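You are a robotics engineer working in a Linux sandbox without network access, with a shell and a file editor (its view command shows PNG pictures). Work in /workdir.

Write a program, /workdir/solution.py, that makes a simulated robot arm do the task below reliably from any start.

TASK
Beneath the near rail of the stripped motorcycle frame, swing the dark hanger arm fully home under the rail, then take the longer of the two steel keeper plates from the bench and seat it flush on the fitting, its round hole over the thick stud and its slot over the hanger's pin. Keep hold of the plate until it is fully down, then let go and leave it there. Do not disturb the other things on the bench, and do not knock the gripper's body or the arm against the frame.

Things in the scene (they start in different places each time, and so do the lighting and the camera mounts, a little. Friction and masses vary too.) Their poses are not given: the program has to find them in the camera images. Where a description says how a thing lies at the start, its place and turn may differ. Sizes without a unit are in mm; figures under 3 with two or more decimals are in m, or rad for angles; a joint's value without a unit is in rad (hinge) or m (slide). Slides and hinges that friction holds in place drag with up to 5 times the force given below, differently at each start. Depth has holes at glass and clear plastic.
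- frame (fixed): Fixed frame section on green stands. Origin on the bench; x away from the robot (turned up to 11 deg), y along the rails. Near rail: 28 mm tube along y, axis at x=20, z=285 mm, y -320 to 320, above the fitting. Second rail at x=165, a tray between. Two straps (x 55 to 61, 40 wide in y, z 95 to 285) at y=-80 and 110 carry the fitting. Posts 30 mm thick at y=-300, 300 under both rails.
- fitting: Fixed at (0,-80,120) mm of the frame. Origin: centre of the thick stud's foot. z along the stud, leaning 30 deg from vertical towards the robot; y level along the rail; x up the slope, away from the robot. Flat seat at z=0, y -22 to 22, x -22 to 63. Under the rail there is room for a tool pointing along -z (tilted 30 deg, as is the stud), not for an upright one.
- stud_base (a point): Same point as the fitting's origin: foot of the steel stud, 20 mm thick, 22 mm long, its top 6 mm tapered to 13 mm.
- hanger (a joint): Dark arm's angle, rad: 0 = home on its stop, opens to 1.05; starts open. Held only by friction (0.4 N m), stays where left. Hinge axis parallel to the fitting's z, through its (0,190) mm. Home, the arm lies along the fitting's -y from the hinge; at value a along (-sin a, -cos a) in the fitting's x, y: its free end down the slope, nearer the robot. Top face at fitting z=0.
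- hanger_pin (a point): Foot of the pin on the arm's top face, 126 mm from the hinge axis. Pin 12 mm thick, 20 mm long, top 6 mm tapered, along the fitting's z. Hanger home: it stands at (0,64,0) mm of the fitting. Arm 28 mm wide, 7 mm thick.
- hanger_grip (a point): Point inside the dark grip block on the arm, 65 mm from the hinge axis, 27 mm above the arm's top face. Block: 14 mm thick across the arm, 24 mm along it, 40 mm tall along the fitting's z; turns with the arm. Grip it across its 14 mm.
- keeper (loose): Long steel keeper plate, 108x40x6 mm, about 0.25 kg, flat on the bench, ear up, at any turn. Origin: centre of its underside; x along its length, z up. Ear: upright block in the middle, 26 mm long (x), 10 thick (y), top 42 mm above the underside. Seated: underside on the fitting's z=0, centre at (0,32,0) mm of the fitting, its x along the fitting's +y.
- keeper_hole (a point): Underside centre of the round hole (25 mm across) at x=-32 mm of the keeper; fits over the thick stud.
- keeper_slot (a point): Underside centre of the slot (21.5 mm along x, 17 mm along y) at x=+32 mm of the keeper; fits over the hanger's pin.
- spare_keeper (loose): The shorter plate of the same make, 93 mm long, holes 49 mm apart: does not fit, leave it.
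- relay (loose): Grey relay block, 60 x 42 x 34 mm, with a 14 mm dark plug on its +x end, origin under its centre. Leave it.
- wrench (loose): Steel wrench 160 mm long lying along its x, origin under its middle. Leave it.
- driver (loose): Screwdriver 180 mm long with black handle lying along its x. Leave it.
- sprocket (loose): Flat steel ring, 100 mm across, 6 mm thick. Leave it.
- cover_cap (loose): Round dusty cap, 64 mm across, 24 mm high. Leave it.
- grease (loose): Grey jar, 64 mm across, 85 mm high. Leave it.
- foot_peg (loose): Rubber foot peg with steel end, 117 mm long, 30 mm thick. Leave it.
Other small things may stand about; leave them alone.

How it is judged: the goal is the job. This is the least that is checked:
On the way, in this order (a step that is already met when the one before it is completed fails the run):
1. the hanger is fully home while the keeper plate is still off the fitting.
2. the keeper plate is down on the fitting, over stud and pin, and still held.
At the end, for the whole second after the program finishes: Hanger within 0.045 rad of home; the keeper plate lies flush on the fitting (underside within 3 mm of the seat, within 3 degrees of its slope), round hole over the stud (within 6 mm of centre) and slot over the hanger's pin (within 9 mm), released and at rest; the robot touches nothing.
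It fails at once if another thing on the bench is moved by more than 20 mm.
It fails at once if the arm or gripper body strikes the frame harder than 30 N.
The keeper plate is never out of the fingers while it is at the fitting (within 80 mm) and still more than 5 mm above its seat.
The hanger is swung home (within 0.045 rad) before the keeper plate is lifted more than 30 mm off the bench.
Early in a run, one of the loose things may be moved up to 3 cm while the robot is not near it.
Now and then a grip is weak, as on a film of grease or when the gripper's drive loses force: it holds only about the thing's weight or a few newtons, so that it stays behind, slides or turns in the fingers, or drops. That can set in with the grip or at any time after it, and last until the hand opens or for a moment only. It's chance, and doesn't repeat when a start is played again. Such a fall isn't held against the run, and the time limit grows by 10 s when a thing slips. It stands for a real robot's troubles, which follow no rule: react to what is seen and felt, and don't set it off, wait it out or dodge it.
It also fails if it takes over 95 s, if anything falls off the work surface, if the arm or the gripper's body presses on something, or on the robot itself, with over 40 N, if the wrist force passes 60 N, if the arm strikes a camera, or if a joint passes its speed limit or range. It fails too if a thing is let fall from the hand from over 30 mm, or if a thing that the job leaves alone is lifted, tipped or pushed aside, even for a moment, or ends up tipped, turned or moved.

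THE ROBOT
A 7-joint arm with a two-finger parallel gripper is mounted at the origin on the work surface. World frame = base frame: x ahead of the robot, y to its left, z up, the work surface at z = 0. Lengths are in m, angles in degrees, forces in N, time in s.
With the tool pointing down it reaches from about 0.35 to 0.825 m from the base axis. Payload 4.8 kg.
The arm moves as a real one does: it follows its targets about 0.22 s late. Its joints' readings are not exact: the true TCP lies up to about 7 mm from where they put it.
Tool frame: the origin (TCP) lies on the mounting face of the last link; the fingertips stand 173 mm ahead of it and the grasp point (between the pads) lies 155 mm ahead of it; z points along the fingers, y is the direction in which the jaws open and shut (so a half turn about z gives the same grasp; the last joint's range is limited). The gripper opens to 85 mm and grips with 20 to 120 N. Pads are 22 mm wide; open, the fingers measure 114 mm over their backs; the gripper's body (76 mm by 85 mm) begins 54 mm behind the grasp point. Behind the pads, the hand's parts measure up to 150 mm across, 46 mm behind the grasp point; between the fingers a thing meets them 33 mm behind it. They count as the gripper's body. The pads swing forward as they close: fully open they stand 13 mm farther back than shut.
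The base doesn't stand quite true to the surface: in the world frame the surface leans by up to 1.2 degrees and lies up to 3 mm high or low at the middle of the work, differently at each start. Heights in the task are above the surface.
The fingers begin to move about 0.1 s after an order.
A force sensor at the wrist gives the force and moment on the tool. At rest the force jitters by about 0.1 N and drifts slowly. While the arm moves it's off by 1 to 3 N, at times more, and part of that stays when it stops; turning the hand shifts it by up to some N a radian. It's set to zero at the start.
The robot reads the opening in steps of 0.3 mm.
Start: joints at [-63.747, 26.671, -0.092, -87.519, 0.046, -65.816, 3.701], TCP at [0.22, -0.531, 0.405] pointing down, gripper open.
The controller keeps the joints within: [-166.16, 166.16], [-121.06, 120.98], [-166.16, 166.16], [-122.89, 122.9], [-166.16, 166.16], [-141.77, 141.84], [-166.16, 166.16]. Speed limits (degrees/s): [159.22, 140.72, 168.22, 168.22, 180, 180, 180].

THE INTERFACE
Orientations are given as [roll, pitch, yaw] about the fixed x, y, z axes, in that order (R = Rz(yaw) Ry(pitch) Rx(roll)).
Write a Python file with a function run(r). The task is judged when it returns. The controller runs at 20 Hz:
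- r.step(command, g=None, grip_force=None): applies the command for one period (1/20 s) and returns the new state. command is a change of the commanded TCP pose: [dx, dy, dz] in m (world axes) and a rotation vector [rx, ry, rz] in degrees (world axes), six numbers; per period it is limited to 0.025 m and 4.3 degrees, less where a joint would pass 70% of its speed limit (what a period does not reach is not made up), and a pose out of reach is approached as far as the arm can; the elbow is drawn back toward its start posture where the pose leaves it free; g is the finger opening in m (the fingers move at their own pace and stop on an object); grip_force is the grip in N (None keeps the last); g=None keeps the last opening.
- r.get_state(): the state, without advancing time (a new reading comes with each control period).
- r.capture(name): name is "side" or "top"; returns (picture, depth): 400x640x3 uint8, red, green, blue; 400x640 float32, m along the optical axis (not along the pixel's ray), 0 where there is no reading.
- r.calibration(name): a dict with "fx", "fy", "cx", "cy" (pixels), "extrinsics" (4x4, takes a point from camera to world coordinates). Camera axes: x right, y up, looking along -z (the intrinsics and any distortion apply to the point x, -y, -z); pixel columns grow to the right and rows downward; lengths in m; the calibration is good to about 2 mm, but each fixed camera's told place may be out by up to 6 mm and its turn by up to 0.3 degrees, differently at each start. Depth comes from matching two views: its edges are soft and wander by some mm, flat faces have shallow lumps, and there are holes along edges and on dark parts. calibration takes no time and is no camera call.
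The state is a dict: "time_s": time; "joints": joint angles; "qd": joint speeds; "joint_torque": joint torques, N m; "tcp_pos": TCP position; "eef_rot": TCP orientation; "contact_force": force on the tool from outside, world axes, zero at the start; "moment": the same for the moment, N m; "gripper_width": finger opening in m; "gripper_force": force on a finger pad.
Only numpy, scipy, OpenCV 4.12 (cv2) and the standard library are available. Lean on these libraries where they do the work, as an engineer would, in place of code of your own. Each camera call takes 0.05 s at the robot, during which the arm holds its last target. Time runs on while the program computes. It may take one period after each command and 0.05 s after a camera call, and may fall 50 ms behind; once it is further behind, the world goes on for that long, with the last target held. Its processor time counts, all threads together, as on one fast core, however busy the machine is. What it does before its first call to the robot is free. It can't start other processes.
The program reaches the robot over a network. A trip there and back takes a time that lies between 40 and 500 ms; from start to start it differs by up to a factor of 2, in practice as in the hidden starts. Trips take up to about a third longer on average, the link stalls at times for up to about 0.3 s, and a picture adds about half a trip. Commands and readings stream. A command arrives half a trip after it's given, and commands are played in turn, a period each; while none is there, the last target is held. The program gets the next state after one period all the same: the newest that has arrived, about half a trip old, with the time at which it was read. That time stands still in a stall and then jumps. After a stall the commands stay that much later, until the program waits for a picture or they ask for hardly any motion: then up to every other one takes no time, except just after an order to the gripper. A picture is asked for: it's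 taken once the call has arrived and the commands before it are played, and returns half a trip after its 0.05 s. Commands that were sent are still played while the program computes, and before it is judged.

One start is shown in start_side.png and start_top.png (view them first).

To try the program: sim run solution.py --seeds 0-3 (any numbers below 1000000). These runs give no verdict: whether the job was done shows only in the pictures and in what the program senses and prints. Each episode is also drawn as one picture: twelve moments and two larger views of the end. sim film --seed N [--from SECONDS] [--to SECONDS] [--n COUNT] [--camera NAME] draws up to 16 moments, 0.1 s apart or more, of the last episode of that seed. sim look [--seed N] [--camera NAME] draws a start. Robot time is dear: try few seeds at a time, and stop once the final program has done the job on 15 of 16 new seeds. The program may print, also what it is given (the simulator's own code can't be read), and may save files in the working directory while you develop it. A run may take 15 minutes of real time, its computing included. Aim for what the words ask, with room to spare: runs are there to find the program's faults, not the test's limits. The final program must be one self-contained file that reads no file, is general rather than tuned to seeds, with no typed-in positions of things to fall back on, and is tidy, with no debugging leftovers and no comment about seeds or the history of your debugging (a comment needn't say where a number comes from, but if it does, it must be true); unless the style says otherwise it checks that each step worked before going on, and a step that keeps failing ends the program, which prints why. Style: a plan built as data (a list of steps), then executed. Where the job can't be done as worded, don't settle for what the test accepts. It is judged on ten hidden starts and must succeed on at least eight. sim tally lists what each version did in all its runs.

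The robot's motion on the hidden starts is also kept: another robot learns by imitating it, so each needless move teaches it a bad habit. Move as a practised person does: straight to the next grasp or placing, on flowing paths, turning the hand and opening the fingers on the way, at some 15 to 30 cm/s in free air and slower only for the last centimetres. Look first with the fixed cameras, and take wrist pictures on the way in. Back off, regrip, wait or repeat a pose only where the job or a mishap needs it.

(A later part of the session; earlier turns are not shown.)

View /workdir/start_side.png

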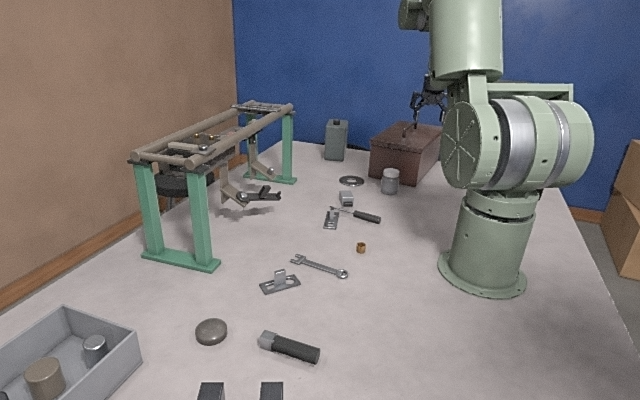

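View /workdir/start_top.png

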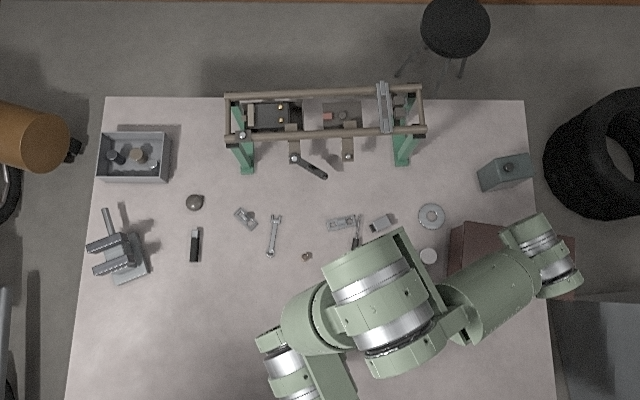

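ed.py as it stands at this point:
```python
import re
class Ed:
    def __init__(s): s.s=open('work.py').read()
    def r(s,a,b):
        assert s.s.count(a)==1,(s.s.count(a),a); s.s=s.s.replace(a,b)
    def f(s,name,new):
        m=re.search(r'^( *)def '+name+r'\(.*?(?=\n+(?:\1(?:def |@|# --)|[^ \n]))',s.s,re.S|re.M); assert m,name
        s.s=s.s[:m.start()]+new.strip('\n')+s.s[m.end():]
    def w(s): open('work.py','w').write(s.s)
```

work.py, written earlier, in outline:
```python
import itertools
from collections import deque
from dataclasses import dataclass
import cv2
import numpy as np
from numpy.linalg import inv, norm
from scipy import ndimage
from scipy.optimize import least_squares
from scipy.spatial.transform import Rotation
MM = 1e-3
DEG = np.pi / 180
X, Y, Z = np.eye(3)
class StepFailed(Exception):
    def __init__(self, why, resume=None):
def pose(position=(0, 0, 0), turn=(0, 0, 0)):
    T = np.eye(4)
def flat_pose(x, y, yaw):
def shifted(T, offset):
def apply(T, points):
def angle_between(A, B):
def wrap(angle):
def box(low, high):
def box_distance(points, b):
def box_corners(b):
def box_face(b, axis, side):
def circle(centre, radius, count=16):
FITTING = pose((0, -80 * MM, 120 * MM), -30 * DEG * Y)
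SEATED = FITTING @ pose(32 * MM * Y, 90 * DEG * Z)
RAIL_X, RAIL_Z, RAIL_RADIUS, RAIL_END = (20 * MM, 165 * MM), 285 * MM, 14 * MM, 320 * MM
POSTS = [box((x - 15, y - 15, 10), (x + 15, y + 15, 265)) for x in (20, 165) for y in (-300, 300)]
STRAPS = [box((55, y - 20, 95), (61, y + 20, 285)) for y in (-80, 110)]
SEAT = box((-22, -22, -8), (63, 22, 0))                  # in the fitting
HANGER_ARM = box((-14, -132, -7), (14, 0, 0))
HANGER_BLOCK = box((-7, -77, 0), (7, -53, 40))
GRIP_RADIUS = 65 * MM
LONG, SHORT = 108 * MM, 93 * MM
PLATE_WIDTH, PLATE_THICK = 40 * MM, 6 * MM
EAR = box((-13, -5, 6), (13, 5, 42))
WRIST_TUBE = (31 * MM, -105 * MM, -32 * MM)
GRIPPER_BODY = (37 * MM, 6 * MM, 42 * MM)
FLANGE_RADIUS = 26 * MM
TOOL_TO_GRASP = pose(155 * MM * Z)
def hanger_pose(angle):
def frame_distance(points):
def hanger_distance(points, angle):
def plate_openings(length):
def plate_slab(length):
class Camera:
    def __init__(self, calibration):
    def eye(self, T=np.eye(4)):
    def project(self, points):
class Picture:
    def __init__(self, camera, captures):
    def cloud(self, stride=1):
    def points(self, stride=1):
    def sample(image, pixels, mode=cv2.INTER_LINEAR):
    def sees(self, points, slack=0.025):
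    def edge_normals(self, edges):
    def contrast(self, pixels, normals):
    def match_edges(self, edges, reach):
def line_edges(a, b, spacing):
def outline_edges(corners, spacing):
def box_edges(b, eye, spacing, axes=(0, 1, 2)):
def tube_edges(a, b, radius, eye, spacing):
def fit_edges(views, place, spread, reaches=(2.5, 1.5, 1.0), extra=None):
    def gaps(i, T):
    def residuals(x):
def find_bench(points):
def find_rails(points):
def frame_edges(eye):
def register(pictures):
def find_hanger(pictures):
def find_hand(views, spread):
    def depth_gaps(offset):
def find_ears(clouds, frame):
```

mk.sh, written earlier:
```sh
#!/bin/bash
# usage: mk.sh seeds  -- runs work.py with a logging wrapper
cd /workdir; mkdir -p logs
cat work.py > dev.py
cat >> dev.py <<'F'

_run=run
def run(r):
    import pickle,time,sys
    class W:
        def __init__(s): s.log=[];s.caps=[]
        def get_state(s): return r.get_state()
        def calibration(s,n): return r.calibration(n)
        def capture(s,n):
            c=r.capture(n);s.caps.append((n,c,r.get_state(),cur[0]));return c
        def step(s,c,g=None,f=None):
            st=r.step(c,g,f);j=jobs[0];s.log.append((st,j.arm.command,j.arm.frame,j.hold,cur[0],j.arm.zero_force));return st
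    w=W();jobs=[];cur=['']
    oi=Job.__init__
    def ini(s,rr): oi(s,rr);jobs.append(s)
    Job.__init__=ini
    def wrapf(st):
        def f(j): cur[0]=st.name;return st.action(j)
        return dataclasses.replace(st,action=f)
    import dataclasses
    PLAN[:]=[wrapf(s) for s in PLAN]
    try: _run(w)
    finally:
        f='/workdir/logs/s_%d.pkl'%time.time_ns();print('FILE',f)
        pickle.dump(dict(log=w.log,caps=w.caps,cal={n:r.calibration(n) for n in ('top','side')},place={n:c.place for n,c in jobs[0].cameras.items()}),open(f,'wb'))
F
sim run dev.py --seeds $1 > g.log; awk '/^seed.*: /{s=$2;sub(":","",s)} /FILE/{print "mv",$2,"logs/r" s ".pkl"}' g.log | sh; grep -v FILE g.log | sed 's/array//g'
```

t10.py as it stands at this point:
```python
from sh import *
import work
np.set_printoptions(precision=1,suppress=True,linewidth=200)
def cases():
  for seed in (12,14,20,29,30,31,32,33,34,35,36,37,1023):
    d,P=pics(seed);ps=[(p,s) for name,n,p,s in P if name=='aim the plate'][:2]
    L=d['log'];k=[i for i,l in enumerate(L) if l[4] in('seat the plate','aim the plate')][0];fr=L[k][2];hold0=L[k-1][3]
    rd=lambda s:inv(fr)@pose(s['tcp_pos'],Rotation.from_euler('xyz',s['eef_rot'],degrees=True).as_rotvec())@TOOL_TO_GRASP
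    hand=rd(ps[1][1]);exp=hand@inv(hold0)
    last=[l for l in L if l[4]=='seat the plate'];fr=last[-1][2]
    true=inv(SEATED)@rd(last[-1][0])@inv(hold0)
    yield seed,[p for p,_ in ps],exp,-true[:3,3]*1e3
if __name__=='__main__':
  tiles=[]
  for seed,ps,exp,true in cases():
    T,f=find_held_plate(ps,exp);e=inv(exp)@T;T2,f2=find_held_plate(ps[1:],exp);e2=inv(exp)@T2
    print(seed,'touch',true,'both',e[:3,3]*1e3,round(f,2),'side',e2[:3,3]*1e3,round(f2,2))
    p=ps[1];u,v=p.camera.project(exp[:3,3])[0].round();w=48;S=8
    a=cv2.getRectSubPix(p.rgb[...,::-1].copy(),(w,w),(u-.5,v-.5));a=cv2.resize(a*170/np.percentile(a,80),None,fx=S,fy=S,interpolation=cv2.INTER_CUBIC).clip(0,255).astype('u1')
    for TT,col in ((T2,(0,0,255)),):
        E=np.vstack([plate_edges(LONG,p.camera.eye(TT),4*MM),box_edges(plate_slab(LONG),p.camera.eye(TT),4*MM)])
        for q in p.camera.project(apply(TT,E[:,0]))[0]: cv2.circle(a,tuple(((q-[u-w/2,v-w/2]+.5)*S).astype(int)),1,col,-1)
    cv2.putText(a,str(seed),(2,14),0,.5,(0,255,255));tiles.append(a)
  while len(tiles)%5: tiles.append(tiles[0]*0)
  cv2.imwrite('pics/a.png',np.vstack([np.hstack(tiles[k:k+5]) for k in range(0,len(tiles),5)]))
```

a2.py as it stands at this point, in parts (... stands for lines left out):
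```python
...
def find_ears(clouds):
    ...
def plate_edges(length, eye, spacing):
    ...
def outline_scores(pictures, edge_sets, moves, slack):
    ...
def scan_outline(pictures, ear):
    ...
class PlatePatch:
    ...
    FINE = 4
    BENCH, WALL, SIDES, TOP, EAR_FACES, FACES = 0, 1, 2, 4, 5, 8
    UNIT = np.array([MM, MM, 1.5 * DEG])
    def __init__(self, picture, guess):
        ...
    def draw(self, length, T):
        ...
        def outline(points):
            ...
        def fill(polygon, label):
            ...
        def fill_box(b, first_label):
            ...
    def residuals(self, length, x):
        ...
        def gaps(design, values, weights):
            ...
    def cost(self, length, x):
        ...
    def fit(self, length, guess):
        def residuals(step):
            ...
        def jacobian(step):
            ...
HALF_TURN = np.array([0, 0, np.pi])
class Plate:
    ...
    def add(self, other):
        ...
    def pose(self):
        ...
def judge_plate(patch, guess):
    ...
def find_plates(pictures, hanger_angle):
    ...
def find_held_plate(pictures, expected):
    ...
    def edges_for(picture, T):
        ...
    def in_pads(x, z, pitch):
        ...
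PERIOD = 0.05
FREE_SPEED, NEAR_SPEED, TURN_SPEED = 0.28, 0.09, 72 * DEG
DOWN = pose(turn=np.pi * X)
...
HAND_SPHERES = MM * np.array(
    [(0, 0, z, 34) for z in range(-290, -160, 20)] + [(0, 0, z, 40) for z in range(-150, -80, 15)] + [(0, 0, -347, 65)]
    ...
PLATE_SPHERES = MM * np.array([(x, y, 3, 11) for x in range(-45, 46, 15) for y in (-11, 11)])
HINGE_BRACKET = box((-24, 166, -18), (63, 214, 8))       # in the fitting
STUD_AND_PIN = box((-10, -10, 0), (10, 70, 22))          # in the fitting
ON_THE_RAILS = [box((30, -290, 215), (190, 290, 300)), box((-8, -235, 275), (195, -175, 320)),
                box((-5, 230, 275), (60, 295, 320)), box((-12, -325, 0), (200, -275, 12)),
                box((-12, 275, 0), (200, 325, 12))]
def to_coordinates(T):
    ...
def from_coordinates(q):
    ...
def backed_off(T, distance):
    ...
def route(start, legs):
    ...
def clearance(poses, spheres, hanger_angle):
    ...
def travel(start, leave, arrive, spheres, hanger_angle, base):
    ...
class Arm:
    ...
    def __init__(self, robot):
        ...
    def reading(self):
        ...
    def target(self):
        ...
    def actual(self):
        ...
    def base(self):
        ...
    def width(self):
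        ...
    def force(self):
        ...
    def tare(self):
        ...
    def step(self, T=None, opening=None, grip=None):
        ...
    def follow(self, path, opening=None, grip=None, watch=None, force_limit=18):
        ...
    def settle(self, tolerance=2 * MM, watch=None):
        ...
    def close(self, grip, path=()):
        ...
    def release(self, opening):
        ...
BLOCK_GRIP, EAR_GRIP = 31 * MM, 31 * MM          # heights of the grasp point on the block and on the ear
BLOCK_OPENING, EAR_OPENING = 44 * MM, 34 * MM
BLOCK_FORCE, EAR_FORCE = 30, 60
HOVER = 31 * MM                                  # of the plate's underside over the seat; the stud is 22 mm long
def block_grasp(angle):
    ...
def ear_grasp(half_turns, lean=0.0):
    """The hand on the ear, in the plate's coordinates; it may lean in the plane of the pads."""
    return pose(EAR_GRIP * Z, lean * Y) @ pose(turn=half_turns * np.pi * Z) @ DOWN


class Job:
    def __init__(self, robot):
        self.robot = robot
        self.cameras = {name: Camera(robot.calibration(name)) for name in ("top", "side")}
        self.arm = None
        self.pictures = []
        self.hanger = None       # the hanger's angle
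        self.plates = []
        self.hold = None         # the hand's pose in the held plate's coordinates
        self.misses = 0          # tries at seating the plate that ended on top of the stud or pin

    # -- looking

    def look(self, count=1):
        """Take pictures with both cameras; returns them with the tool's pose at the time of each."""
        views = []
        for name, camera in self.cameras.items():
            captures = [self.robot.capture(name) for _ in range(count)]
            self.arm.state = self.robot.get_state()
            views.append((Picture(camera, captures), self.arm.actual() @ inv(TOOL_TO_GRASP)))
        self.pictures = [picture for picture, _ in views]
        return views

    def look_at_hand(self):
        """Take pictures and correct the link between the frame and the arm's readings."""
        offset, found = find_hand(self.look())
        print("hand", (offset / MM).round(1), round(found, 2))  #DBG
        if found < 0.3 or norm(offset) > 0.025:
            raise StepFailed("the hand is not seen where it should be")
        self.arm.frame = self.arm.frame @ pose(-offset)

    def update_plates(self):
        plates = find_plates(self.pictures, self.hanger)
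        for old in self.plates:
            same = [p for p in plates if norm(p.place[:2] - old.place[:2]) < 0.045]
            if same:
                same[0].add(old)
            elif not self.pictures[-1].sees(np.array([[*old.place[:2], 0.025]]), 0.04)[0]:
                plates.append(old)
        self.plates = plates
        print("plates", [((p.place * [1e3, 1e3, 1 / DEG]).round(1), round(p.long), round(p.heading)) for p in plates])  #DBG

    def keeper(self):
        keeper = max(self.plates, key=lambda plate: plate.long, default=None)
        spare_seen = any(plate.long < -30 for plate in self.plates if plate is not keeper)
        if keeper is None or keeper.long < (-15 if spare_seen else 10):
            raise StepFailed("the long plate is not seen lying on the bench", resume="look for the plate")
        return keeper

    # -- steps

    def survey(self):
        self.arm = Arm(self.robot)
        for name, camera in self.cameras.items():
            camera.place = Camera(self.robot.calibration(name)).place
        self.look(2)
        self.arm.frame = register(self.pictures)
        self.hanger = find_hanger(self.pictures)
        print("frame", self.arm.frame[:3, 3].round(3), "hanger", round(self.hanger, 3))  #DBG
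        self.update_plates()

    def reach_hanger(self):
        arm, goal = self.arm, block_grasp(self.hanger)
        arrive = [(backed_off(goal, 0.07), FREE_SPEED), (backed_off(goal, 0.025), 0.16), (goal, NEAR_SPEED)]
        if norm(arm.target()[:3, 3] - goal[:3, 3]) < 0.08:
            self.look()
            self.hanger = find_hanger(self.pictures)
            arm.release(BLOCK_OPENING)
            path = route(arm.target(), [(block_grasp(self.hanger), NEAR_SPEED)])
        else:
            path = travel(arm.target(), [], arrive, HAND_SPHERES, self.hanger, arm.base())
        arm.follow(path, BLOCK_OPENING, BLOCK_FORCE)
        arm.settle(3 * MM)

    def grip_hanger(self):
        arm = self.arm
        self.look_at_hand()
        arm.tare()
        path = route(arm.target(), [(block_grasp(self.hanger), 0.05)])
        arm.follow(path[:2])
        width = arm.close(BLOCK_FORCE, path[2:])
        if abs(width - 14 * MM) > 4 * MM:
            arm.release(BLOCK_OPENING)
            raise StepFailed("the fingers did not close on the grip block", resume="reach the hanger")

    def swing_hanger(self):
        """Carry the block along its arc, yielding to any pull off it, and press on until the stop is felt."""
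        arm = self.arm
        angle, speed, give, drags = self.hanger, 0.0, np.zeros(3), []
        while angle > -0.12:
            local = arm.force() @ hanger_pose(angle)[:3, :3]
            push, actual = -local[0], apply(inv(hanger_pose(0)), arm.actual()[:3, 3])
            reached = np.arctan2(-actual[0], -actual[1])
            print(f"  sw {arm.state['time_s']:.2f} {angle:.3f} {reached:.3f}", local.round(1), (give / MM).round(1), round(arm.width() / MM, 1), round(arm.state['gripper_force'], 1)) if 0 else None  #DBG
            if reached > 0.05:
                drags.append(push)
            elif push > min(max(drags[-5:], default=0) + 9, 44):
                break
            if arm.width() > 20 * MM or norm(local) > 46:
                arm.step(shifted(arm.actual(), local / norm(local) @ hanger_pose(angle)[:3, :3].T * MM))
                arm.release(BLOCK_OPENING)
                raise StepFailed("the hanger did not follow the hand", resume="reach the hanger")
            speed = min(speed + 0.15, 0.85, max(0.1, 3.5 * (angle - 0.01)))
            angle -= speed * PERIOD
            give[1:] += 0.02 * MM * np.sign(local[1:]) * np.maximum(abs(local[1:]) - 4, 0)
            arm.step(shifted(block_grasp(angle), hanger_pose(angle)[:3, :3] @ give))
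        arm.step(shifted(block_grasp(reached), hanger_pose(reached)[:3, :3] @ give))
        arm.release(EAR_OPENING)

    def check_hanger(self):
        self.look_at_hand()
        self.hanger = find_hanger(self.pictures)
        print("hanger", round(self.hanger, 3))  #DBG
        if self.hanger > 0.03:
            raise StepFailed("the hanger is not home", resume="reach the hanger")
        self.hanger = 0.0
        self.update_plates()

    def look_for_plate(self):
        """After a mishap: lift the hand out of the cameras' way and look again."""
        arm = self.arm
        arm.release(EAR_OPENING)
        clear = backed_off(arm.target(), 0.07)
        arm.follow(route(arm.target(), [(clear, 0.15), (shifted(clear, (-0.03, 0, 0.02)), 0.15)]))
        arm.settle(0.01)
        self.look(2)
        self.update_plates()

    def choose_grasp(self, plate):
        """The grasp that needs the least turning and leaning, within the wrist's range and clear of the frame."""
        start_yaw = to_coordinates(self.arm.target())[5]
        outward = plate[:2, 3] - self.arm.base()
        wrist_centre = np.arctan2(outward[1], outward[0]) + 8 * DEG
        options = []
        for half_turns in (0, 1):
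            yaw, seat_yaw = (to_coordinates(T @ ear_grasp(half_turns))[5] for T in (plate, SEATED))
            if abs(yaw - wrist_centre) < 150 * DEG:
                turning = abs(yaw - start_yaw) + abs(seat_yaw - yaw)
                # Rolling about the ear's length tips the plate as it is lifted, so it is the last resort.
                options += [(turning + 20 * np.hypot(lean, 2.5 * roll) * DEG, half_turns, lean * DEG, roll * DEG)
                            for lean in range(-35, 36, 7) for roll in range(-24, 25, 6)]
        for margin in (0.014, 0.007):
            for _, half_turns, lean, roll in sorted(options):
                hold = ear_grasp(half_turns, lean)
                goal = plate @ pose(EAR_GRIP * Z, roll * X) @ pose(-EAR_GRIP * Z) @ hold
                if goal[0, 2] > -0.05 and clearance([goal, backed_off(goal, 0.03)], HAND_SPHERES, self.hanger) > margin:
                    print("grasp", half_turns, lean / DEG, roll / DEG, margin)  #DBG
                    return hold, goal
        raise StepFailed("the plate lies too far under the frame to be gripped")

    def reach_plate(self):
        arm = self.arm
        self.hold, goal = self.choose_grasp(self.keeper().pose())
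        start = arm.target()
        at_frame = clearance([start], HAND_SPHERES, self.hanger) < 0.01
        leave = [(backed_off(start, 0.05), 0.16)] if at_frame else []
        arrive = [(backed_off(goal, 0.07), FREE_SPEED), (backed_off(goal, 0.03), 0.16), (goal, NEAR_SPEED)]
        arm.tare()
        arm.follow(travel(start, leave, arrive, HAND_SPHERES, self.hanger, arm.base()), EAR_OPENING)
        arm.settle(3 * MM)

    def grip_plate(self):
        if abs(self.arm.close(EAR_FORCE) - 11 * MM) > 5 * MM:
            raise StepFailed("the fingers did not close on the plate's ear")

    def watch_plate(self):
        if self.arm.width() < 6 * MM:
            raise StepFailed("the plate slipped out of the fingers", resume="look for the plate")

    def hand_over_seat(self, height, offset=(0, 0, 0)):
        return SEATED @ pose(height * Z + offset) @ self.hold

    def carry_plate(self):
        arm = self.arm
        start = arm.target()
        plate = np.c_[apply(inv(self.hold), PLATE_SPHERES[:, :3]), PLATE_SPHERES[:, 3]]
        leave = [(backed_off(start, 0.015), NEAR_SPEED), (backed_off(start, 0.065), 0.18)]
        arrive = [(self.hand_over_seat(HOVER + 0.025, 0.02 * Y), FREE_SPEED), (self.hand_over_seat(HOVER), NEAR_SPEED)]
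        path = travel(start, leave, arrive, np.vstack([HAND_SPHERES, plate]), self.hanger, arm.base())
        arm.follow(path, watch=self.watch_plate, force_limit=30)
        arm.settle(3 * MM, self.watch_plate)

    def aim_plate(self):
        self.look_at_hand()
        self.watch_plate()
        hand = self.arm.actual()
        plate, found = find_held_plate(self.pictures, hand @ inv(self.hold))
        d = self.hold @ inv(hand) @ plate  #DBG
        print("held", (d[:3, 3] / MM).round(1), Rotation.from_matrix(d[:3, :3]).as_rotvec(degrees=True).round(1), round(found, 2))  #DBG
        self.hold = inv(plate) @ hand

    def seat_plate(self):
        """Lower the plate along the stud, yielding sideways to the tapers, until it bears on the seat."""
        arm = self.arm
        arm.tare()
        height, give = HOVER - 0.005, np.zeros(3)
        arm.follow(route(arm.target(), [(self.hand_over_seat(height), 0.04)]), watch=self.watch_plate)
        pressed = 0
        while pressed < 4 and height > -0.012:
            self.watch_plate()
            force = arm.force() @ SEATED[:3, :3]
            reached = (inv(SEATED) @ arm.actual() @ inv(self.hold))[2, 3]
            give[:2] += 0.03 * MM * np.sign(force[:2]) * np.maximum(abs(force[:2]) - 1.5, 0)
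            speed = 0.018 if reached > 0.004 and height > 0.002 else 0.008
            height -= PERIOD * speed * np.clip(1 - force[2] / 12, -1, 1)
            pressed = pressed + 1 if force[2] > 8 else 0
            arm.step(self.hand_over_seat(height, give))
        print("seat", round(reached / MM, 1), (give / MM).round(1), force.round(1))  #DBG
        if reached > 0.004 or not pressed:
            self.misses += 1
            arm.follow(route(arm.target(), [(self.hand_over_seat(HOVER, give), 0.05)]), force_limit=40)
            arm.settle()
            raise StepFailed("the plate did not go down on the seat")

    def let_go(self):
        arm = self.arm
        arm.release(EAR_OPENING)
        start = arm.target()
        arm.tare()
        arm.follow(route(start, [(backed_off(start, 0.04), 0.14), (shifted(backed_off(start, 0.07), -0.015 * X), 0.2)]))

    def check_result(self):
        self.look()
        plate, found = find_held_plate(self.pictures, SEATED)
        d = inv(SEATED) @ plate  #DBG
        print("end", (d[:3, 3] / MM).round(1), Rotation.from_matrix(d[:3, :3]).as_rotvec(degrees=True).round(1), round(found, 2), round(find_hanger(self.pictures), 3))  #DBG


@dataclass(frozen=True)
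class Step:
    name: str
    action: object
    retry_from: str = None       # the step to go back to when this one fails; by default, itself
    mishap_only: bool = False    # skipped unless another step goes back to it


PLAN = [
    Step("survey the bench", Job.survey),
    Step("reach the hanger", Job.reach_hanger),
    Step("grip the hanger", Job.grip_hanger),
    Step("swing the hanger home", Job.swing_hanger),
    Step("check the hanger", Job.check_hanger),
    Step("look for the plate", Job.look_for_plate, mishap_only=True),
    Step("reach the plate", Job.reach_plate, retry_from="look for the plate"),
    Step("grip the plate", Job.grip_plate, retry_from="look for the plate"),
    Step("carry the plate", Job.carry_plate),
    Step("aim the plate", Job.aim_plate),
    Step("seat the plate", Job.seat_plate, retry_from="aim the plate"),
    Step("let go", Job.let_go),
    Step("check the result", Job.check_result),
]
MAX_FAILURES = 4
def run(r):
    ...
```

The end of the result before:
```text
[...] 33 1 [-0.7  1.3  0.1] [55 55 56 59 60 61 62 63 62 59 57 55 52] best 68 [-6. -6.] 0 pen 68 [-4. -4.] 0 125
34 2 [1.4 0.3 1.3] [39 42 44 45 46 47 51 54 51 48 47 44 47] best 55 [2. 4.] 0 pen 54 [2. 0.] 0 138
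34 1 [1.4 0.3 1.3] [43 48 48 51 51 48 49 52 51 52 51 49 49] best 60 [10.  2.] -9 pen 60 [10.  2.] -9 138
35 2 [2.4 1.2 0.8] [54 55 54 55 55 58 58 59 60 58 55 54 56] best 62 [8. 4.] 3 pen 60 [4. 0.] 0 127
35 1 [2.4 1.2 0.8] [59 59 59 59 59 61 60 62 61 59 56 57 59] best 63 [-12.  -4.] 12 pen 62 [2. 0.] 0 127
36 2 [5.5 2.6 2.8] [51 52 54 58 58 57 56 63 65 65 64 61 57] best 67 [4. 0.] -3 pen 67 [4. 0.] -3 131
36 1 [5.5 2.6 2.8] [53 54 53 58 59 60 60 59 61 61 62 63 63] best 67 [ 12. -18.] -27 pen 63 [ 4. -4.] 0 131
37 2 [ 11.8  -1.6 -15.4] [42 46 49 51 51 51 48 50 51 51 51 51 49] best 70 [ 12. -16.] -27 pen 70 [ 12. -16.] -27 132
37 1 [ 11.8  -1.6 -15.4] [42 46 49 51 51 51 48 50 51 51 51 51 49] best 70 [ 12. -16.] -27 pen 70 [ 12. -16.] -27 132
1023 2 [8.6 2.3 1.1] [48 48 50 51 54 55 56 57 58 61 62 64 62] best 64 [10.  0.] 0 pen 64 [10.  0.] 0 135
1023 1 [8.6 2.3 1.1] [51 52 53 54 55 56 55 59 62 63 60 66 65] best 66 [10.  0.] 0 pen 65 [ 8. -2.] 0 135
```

```bash
cd /workdir && cat > a3.py <<'F'
from ed import *
e=Ed()
e.f('find_held_plate','''
def find_held_plate(pictures, expected, margin=0.0):
    """The pose of the plate in the fingers, where it may have slid and turned in the plane of the pads.

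    It is taken to be level and at the expected height unless another pose fits better by `margin`.
    Also returns the share of its edges that were found.
    """
    def edges_for(picture, T):
        eye = picture.camera.eye(T)
        lower = box_edges(plate_slab(LONG), eye, 4 * MM, axes=(0, 1))
        edges = np.vstack([plate_edges(LONG, eye, 4 * MM), lower[lower[:, 0, 2] < MM]])
        return edges[abs(edges[:, 0, 0]) > 0.016]

    def in_pads(x, z, pitch):
        return expected @ pose((x, 0, z + EAR_GRIP), pitch * Y) @ pose(-EAR_GRIP * Z)

    pitches = np.arange(-36, 37, 3) * DEG
    slides = np.mgrid[-6:7, 0:1, -10:5].reshape(3, -1).T * 2 * MM
    outlines = [edges_for(p, expected) for p in pictures]
    sets = [np.array([apply(in_pads(0, 0, pitch), edges) for pitch in pitches]) for edges in outlines]
    scores = outline_scores(pictures, sets, slides @ expected[:3, :3].T, 0.035)
    unslipped = slides[:, 2] == 0
    along, level = slides[unslipped, 0], scores[len(pitches) // 2, unslipped]
    scores -= 0.03 * np.log1p((norm(slides, axis=1) / 0.008) ** 2 + (pitches[:, None] / (6 * DEG)) ** 2)
    if scores.max() > level.max() + margin:
        i, j = np.unravel_index(scores.argmax(), scores.shape)
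        coarse = in_pads(slides[j, 0], slides[j, 2], pitches[i])
        spread = [2 * MM, 0.7 * MM, 2 * MM, 0.3 * DEG, 1.5 * DEG, 0.3 * DEG]
    else:
        coarse = in_pads(np.average(along, weights=np.exp(level / 0.02 - 0.5 * (along / (4.5 * MM)) ** 2)), 0, 0)
        spread = [0.7 * MM, 0.7 * MM, 0.4 * MM, 0.3 * DEG, 0.25 * DEG, 0.3 * DEG]
    x, found = fit_edges(list(zip(pictures, outlines)), lambda x: coarse @ pose(x[:3], x[3:]), spread, (1.5, 1.0))
    return coarse @ pose(x[:3], x[3:]), found.max()
''')
e.w()
F
python3 a3.py; cat > t14.py <<'F'
from t10 import *
for seed,ps,exp,true in cases():
    T,f=find_held_plate(ps,exp,.06);e=inv(exp)@T;T2,f2=find_held_plate(ps[1:],exp,.06);e2=inv(exp)@T2
    print(seed,'touch',true,'both',e[:3,3]*1e3,round(f,2),'side',e2[:3,3]*1e3,round(f2,2))
print()
for seed in (12,14,20,29,30,31,32,33,34,35,36,1023):
    d,P=pics(seed);ps=[p for name,n,p,s in P if name=='check the result']
    for k in range(0,len(ps),2):
      o=[]
      for z in (0,-7,-14,-20):
        T,f=find_held_plate(ps[k:k+2],SEATED@pose(z*MM*Z),.0);e=inv(SEATED)@T;o.append((e[:3,3]*1e3,round(angle_between(T,SEATED)/DEG),round(f,2)))
      print(seed,*o[:2],round(find_hanger(ps[k:k+2]),3))
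F
OMP_NUM_THREADS=1 python3 t14.py | sed 's/array//g;s/np.float64//g'
```

```text
12 touch [2.7 2.  2.1] both [4.  1.2 0.9] 0.74 side [ 1.5  1.3 -0. ] 0.69
14 touch [-2.1  0.3  0.8] both [ 4.4  0.7 -2.5] 0.72 side [ 2.9  0.6 -2.9] 0.72
20 touch [ 5.9  0.5 -0.3] both [ 5.5  0.5 -0.7] 0.79 side [ 3.9  1.4 -0.2] 0.76
29 touch [ 3.3 -0.3 -0.1] both [ 1.8  0.3 -0.1] 0.65 side [ 0.6  0.9 -0. ] 0.64
30 touch [ 1.7  0.9 -0.5] both [ 2.5  0.4 -0.4] 0.84 side [ 3.1  0.3 -0.2] 0.71
31 touch [ 4.3 -1.4  1.5] both [ 3.9 -1.7 -0.2] 0.76 side [ 1.8 -1.2 -0. ] 0.71
32 touch [-2.2  1.4 -3. ] both [-2.7  1.5 -3.4] 0.79 side [1.6 3.1 0.2] 0.62
33 touch [-0.7  1.3  0.1] both [-0.6  2.2  0.2] 0.72 side [ 1.   1.8 -0.2] 0.66
34 touch [1.4 0.3 1.3] both [ 1.5 -0.7  0.1] 0.7 side [ 1.4 -1.1 -0.2] 0.55
35 touch [2.4 1.2 0.8] both [ 1.7  0.8 -0. ] 0.72 side [ 0.7  0.8 -0.2] 0.73
36 touch [5.5 2.6 2.8] both [5.4 1.1 3.3] 0.94 side [0.4 0.1 0.1] 0.7
37 touch [ 11.8  -1.6 -15.4] both [ 25.6   0.2 -11.9] 0.88 side [ 25.6   0.2 -11.9] 0.88
1023 touch [8.6 2.3 1.1] both [8.9 0.4 0.2] 0.79 side [ 6.9  0.  -0.2] 0.58

12 (([-0.5,  2.8, -0.8]), 1, (0.76)) (([-0.8,  3.1, -1.8]), 2, (0.7)) 0.013
14 (([2.3, 1. , 7.1]), 6, (0.86)) (([ 7.9,  0.7, -2.7]), 24, (0.84)) 0.005
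14 (([-0.4,  3. ,  1.7]), 1, (0.83)) (([-0.5,  3.2, -0.4]), 0, (0.81)) 0.002
20 (([ 0.2,  2.3, -1.9]), 3, (0.88)) (([ 0.3,  2.3, -2.6]), 5, (0.91)) 0.002
29 (([-0.8,  2.4, -3.5]), 4, (0.7)) (([-1.4,  2.3, -3.7]), 1, (0.72)) 0.006
30 (([ 0.6,  3.7, -1.4]), 1, (0.82)) (([ 0.6,  3.7, -1.4]), 1, (0.84)) 0.01
31 (([-0.3,  2.8, -3.1]), 3, (0.83)) (([-0.2,  2.8, -3.4]), 4, (0.87)) 0.002
32 (([-0. ,  2.2, -2.9]), 2, (0.7)) (([ 0.1,  2.1, -2.6]), 2, (0.72)) 0.016
33 (([ 0.6,  2.7, -0.5]), 2, (0.73)) (([ 0.6,  2.9, -1.3]), 2, (0.75)) 0.016
34 (([-1.3,  2.3,  0.4]), 2, (0.83)) (([-1.3,  2.2,  0.4]), 2, (0.82)) -0.006
35 (([2. , 2.9, 1.9]), 3, (0.7)) (([0.7, 2.8, 0.9]), 3, (0.7)) 0.005
36 (([-0.5,  2.4, -0.3]), 1, (0.74)) (([-0.6,  2.3, -1.2]), 2, (0.77)) 0.0
1023 (([ 1.3,  2.9, -1.2]), 1, (0.84)) (([ 1.3,  2.9, -1.5]), 0, (0.81)) 0.005
```

```bash
cd /workdir && cat > a4.py <<'F'
from ed import *
e=Ed()
e.f('swing_hanger','''
    def swing_hanger(self):
        """Carry the block along its arc, and creep the last bit until the push rises above the hinge's drag."""
        arm = self.arm
        angles, trail, drags, speed = [self.hanger] * arm.sent.maxlen, [self.hanger] * 2, [0.0], 0.0
        while True:
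            x, y, _ = apply(inv(hanger_pose(0)), arm.actual()[:3, 3])
            reached = np.arctan2(-x, -y) + BLOCK_PLAY
            push = -arm.force() @ hanger_pose(reached)[:3, 0]
            self.stop_felt = reached < 0.06 and push > np.percentile(drags[-20:], 75) + (4 if reached < 0.025 else 7)
            if self.stop_felt or reached < -0.035 or angles[-1] < -0.18:
                break
            if norm(arm.force()) > 45 or arm.width() > BLOCK_HOLD + 6 * MM:
                break
            if reached < trail[-2] - 0.003:
                drags.append(push)
            trail.append(reached)
            remaining = reached + angles[-1] - angles[-arm.lag]
            speed = min(speed + 0.15, 0.85, max(0.05, 3.5 * (remaining - 0.01)))
            if arm.fresh or speed > 0.2:
                angles.append(angles[-1] - speed * PERIOD)
            arm.step(block_grasp(angles[-1]))
        print("swing", round(reached, 3), round(angles[-1], 3), round(push, 1), round(np.percentile(drags[-20:], 75), 1), arm.lag, self.stop_felt)  #DBG
        arm.step(block_grasp(reached - BLOCK_PLAY), EAR_OPENING)
        arm.release(EAR_OPENING)
''')
e.r("if self.hanger > 0.03:","if self.hanger > (0.04 if self.stop_felt else 0.02):")
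e.r("if self.hanger > 0.035:","if self.hanger > 0.038:")
e.r("""        self.plates = []
        self.slack""","""        self.stop_felt = False   # whether the last swing ended against the stop
        self.plates = []
        self.misses = 0          # tries to seat the plate, this way round, that have failed
        self.slack""")
e.r("find_held_plate(self.pictures, hand @ inv(self.hold))","find_held_plate(self.pictures, hand @ inv(self.hold), margin=0.03 if self.misses else 0.06)")
e.f('seat_plate','''
    def seat_plate(self):
        """Lower the plate along the stud, keeping it centred and yielding to the tapers, until it bears on the seat."""
        arm = self.arm
        arm.tare()
        aim = SEAT_TRIES[self.misses] * X
        height, trim, stalled, waited = min(STUD_LENGTH + 0.008, self.height()), aim.copy(), 0, 0
        if height > STUD_LENGTH:
            legs = [(self.hand_over_seat(height, aim), 0.04), (self.hand_over_seat(height - 0.004, aim), 0.02)]
            arm.follow(route(arm.target(), legs)[:-5], EAR_EASE_TO, watch=self.watch_plate)
        height = (inv(SEATED) @ arm.target() @ inv(self.hold))[2, 3]
        while stalled < 12:
            self.watch_plate()
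            force = arm.force() @ SEATED[:3, :3]
            *aside, reached = (inv(SEATED) @ arm.actual() @ inv(self.hold))[:3, 3]
            if reached < 2 * MM and force[2] > 8 or reached < 5 * MM and force[2] > 16:
                arm.step(self.hand_over_seat(reached, trim), EAR_OPENING)
                print("seat", round(reached / MM, 1), (trim / MM).round(1), force.round(1))  #DBG
                return
            if apply(inv(SEATED) @ arm.target(), FINGERTIPS)[:, 2].min() < -6 * MM:
                break
            if norm(force[:2]) > 4:
                trim[:2] += PERIOD * 0.004 * force[:2] / norm(force[:2])
                aim[:2] = aside
            elif force[2] < 4:
                trim[:2] += PERIOD * 0.6 * (aim[:2] - aside)
            # Below the tapers, a plate that has slid down in the fingers is pushed back up between them.
            if force[2] > (12 if reached > 11 * MM else 22):
                height, stalled = max(height, reached), stalled + 1
            elif abs(height - STUD_LENGTH) < 3 * MM and norm(aim[:2] - aside) > 3 * MM and waited < 16:
                waited += 1
            elif arm.fresh:
                speed = np.interp(height / MM, (0, 4, 12, 15, 22, 26), (0.007, 0.024, 0.024, 0.014, 0.014, 0.022))
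                height -= PERIOD * (speed if force[2] < 6 else 0.005)
            arm.step(self.hand_over_seat(height, trim))
        print("miss", round(reached / MM, 1), (trim / MM).round(1), force.round(1))  #DBG
        self.lift_off()
        self.count_miss()
''')
e.f('doubt_heading','''
    def count_miss(self):
        """The slot does not pass over the stud: when misses outweigh what was seen, turn the plate end for end."""
        keeper = self.keeper()
        self.misses += 1
        if abs(keeper.heading) > 15 and self.misses < len(SEAT_TRIES):
            raise StepFailed("the plate did not go down on the seat")
        keeper.heading, self.misses = -np.copysign(30, keeper.heading), 0
        self.hold = pose(turn=np.pi * Z) @ self.hold
        raise StepFailed("the plate may be the wrong way round", resume="carry the plate")
''')
e.r("PLATE_SEEN = 0.45 ","""SEAT_TRIES = (0.0, 4 * MM, -4 * MM)              # offsets along the plate, which is where the cameras are least sure
FINGERTIPS = MM * np.array([(-11, 0, 18), (11, 0, 18)])   # about the grasp point
PLATE_SEEN = 0.45 """)
e.r("MAX_FAILURES = 4","MAX_FAILURES = 6")
e.w()
F
python3 a4.py; ./mk.sh 40-43 | grep -v '^    \[\|drawn\|printed'
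```

```text
seed 40: ran (20.26 s, 0.87 s of it while the program computed)
  peaks (forces smoothed over 0.04 s; joint_speed as a share of its limit): {'wrist_N': 26.78, 'joint_speed': 0.29}
    frame [ 0.679  0.052 -0.007] hanger 0.797
    plates [(([-246.6,  120.7,   42. ]), -448, 28), (([-202.4, -126.4,   58.8]), 145, 38)]
    hand [-3.3  1.3 -2.4] [0.5  0.81] 124
    swing 0.002 -0.044 12.0 6.7 8 True
    hand [-0.4  1.5  0.7] [0.68 0.66] 104
    hanger 0.007
    plates [(([-204.3, -105.1,   59.1]), 282, 67), (([-246.6,  120.7,   42. ]), -448, 28)]
    grasp 0 0.0 0.0 0.014
    hand [-0.1  0.7 -0.4] [0.87 0.8 ] 105
    held [0.2 0.4 0.3] [-0.   0.   0.2] 0.81
    seat -0.1 [0.8 0.7 0. ] [ 3.9  6.1 27.6]
    end [-1.7  2.2 -1.4] [-0.  -0.3  0.1] 0.74 -0.001
    The hanger is home and the plate is seated.
seed 41: ran (23.29 s, 1.06 s of it while the program computed)
  peaks (forces smoothed over 0.04 s; joint_speed as a share of its limit): {'wrist_N': 27.38, 'joint_speed': 0.49}
    frame [0.625 0.019 0.004] hanger 0.879
    plates [(([-263.4, -234.3,  122.5]), 18, -5), (([-182.9,  268.9,  106.4]), -341, -1)]
    hand [0.1 6.4 4.7] [0.63 0.92] 116
    swing 0.006 -0.054 16.8 11.2 7 True
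    hand [ 0.4  0.1 -0.7] [0.76 0.83] 106
    hanger 0.005
    plates [(([-251.5, -243.4,  123.9]), 163, -26), (([-211.1,  184.3,   12.6]), 17, -4), (([-183. ,  269.2,  106.6]), -441, -6)]
    grasp 0 0.0 0.0 0.014
    hand [ 0.4 -1.2  0.4] [0.   0.79] 108
    held [-1.1  0.7  2.2] [-0.  -0.1  0.1] 0.91
    seat 0.6 [0.  0.1 0. ] [-3.1  1.9 23.2]
    end [-0.4  2.8 -1. ] [ 0.  -0.   0.9] 0.88 0.0
    The hanger is home and the plate is seated.
seed 42: ran (16.74 s, 2.12 s of it while the program computed)
  peaks (forces smoothed over 0.04 s; joint_speed as a share of its limit): {'wrist_N': 25.39, 'joint_speed': 0.63}
    frame [0.577 0.078 0.006] hanger 0.544
    plates [(([-165. , -299.2,    4.6]), -179, 26), (([-24.9,   3.7,  71.8]), 91, 22)]
    hand [5.5 3.7 1.8] [0.68 0.83] 126
    swing 0.014 -0.123 18.4 14.1 9 True
    hand [ 0.1 -0.3 -0.1] [0.62 0.86] 117
    hanger 0.005
    plates [(([-16.5, -17.2,  71.8]), 231, 44), (([-165. , -299.2,    4.6]), -179, 26)]
    reach the plate: the plate lies too far under the frame to be gripped
    plates [(([-16.4, -17.1,  72. ]), 379, 71), (([-165. , -299.2,    4.6]), -179, 26)]
    reach the plate: the plate lies too far under the frame to be gripped
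    plates [(([-16.6, -17.4,  72.1]), 520, 101), (([-165. , -299.2,    4.6]), -179, 26)]
    reach the plate: the plate lies too far under the frame to be gripped
    plates [(([-16.6, -17.4,  72.2]), 658, 130), (([-165. , -299.2,    4.6]), -179, 26)]
    reach the plate: the plate lies too far under the frame to be gripped
    plates [(([-16.6, -17.6,  72.2]), 796, 149), (([-165. , -299.2,    4.6]), -179, 26)]
    reach the plate: the plate lies too far under the frame to be gripped
    plates [(([-16.6, -17.4,  72.2]), 930, 180), (([-165. , -299.2,    4.6]), -179, 26)]
    reach the plate: the plate lies too far under the frame to be gripped
    Stopping: 'reach the plate' keeps failing.
seed 43: ran (21.17 s, 0.81 s of it while the program computed)
  peaks (forces smoothed over 0.04 s; joint_speed as a share of its limit): {'wrist_N': 29.13, 'joint_speed': 0.63}
    frame [ 0.544 -0.099  0.004] hanger 0.761
    plates [(([ 118. , -232.5,  137.8]), -5, 0), (([-115.5,  -31.3,  163.3]), 106, -26), (([-86.7, 332.1,  77.4]), -418, -6)]
    hand [-0.6  3.8  1.7] [0.86 0.79] 104
    swing 0.037 -0.075 18.4 11.4 7 True
    hand [-1.4  0.9 -0.4] [0.62 0.83] 97
    hanger -0.0
    plates [(([-112.8,   -5.6,  162.7]), 220, -46), (([ 118. , -232.5,  137.8]), -5, 0), (([-86.7, 332.1,  77.4]), -418, -6)]
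    grasp 0 0.0 0.0 0.014
    hand [ 2.6 -3.   1.9] [0.  0.8] 96
    held [1.3 0.4 0.1] [-0.  -0.  -0.1] 0.64
    seat 1.0 [0.9 0.4 0. ] [ 4.3  2.1 21.9]
    end [-0.1  3.1  0.9] [ 0.  -0.1 -0.2] 0.76 0.009
    The hanger is home and the plate is seated.
4 run
```

View /workdir/pics/film_dev_42.png

```bash
cd /workdir && ls pics | grep -i '4[0-3]'; cat t8.py; cat sh.py
```

```text
The path /workdir/pics/film_dev_42.png does not exist. Please provide a valid path.
```

```text
film_42_23.png
film_43_23.png
film_62_40.png
film_62_41.png
film_62_42.png
film_62_43.png
from work import *
import pickle,time,multiprocessing as mp
np.set_printoptions(precision=1,suppress=True,linewidth=200)
U=np.array([1e3,1e3,1/DEG])
def one(i):
    d=pickle.load(open(f'data/d{i}.pkl','rb'));out=[]
    cams=[Camera(d[n+'_cal']) for n in ('top','side')]
    pics=[Picture(c,d[n][:2]) for c,n in zip(cams,('top','side'))];W=register(pics);a=find_hanger(pics)
    t=time.process_time();P=find_plates(pics,W,a);t=time.process_time()-t
    one=[Picture(c,d[n][:1]) for c,n in zip(cams,('top','side'))]
    S=[find_plates([p],W,a) for p in one]
    for p in P:
        r=[]
        for s in S:
            m=[q for q in s if norm(q.place[:2]-p.place[:2])<.03]
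            if m: e=(m[0].place-p.place)*U;e[2]=(e[2]+90)%180-90;r.append(e)
            else: r.append(np.full(3,np.nan))
        out.append((i,p.place*U,p.long,p.heading,r,t))
    return out
if __name__=='__main__':
    R=sum(mp.Pool(4).map(one,range(40)),[])
    for i,x,l,h,r,t in R:
        if not (np.abs(r)<3.5).all() or abs(l)<45 or (l>0 and abs(h)<12): print(i,x,round(l),round(h),r[0],r[1])
    E=np.array([r[4] for r in R]);print(len(R),np.nanmean(E,0),np.nanstd(E,0),np.mean([r[5] for r in R]))
import sys,pickle
from work import *
def pics(seed):
    d=pickle.load(open(f'logs/r{seed}.pkl','rb'));out=[]
    for n,c,s,name in d['caps']:
        cam=Camera(d['cal'][n]);cam.place=d['place'][n];out.append((name,n,Picture(cam,[c]),s))
    return d,out
if __name__=='__main__':
    d,P=pics(sys.argv[1]);rows={'top':[],'side':[]}
    for name,n,p,s in P[1:2]+P[3:]:
        u,v=p.camera.project(np.array([-.08,0.02,.09]))[0].round();w=110 if n=='top' else 160
        a=cv2.getRectSubPix(p.rgb[...,::-1].copy(),(w,w),(u+.5,v+.5));a=cv2.resize(a*150/np.percentile(a,70),(480,480),interpolation=cv2.INTER_CUBIC).clip(0,255).astype('u1')
        cv2.putText(a,name,(2,14),0,.5,(0,0,255));rows[n].append(a)
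    cv2.imwrite('pics/a.png',np.vstack([np.hstack(r[:1]+r[2:5]) for r in rows.values()]))
```

View /workdir/pics/film_62_42.png

```bash
cd /workdir && cat > t15.py <<'F'
from work import *
import pickle,multiprocessing as mp
def one(i):
    d=pickle.load(open(f'data/d{i}.pkl','rb'))
    cams=[Camera(d[n+'_cal']) for n in ('top','side')]
    pics=[Picture(c,d[n][:2]) for c,n in zip(cams,('top','side'))];W=register(pics);a=find_hanger(pics)
    P=find_plates(pics,W,a);k=max(P,key=lambda p:p.long)
    return i,W,k.pose()
if __name__=='__main__':
    R=mp.Pool(4).map(one,range(40));pickle.dump(R,open('keepers.pkl','wb'))
    for i,W,T in sorted(R,key=lambda r:-r[2][0,3]): print(i,(T[:2,3]*1e3).round(),round(np.degrees(np.arctan2(T[1,0],T[0,0]))),((W@T)[:2,3]*1e3).round(),(W[:2,3]*1e3).round())
F
OMP_NUM_THREADS=1 python3 t15.py
```

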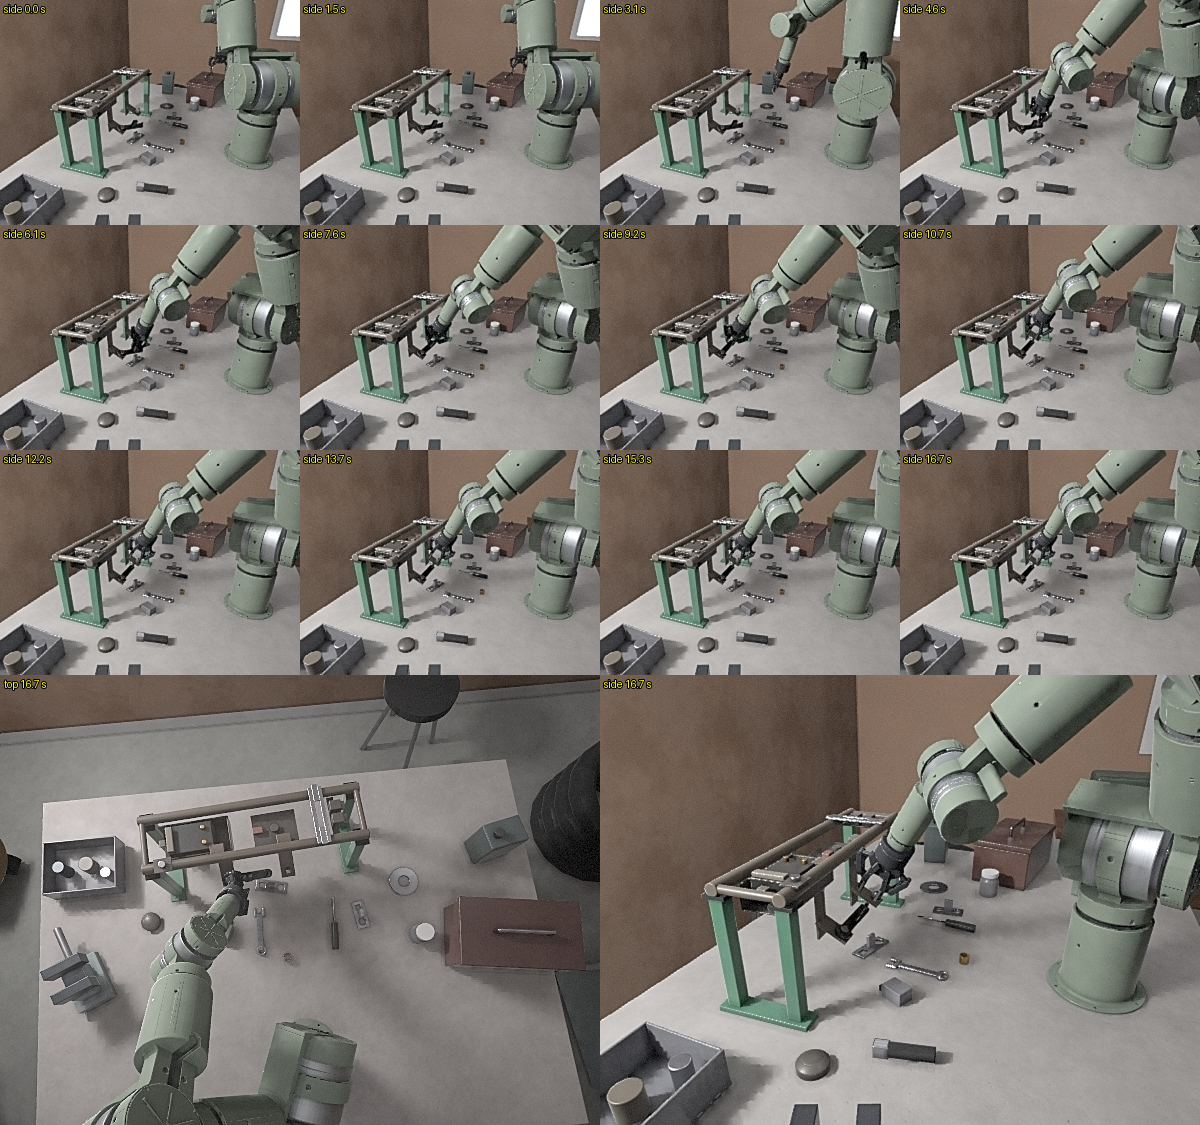

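```text
12 [  45. -486.] 139 [ 534. -316.] [545. 172.]
6 [ -4. 180.] -90 [495.  93.] [524. -84.]
29 [-14.  98.] -157 [577.  98.] [584.  -1.]
15 [ -32. -211.] -7 [ 525. -208.] [591.  -5.]
34 [-46. 201.] 1 [530. 224.] [586.  26.]
16 [-57. 132.] -152 [574.  76.] [624. -59.]
9 [ -62. -340.] 95 [ 515. -222.] [615. 110.]
7 [ -74. -144.] -149 [488. -51.] [547. 100.]
0 [-84. 180.] 7 [528. 143.] [580. -48.]
2 [ -88. -171.] -144 [546. -10.] [647. 154.]
36 [-95. 118.] -73 [459.  -4.] [ 550. -126.]
24 [-106.  -97.] 90 [479. -42.] [584.  56.]
25 [-112. -247.] 10 [ 418. -243.] [557. -10.]
14 [-117. -105.] -33 [ 507. -243.] [ 609. -123.]
30 [-132. -131.] -29 [ 496. -160.] [623. -25.]
1 [-136.  338.] 1 [459. 334.] [648.  22.]
19 [-139.   29.] -58 [443.  17.] [577. -33.]
8 [-140. -165.] 59 [ 449. -101.] [596.  58.]
37 [-142.  -88.] -122 [ 476. -163.] [611. -64.]
10 [-145.  236.] 170 [555. 210.] [658. -47.]
3 [-147. -306.] -57 [ 482. -246.] [672.  36.]
21 [-150.   74.] 163 [554.  71.] [692. -25.]
39 [-154. -195.] 175 [ 484. -224.] [651. -39.]
27 [-156.   14.] -75 [496.  89.] [651.  66.]
18 [-159.  155.] 26 [568. 134.] [702. -43.]
26 [-164.  -18.] 20 [506.  30.] [668.  61.]
28 [-165.  120.] 38 [480. 139.] [623.  -6.]
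11 [-168.  416.] -174 [388. 302.] [ 536. -122.]
35 [-170.    6.] 102 [ 451. -107.] [620. -86.]
23 [-179.  118.] 78 [424. 183.] [585.  41.]
38 [-185.  389.] -34 [472. 290.] [675. -90.]
22 [-186. -154.] -133 [ 467. -127.] [644.  36.]
31 [-189.  -79.] 155 [ 472. -116.] [661. -39.]
5 [-196. -371.] 82 [ 399. -332.] [585.  45.]
4 [-208.   80.] 133 [428.  82.] [622. -29.]
32 [-211.  393.] 134 [400. 392.] [586. -14.]
20 [-235. -354.] 48 [ 373. -348.] [605.   8.]
33 [-249. -299.] -102 [ 370. -343.] [644. -68.]
17 [-260.  -45.] 93 [ 409. -200.] [ 671. -167.]
13 [-260. -149.] -47 [ 456. -158.] [702.  14.]
```

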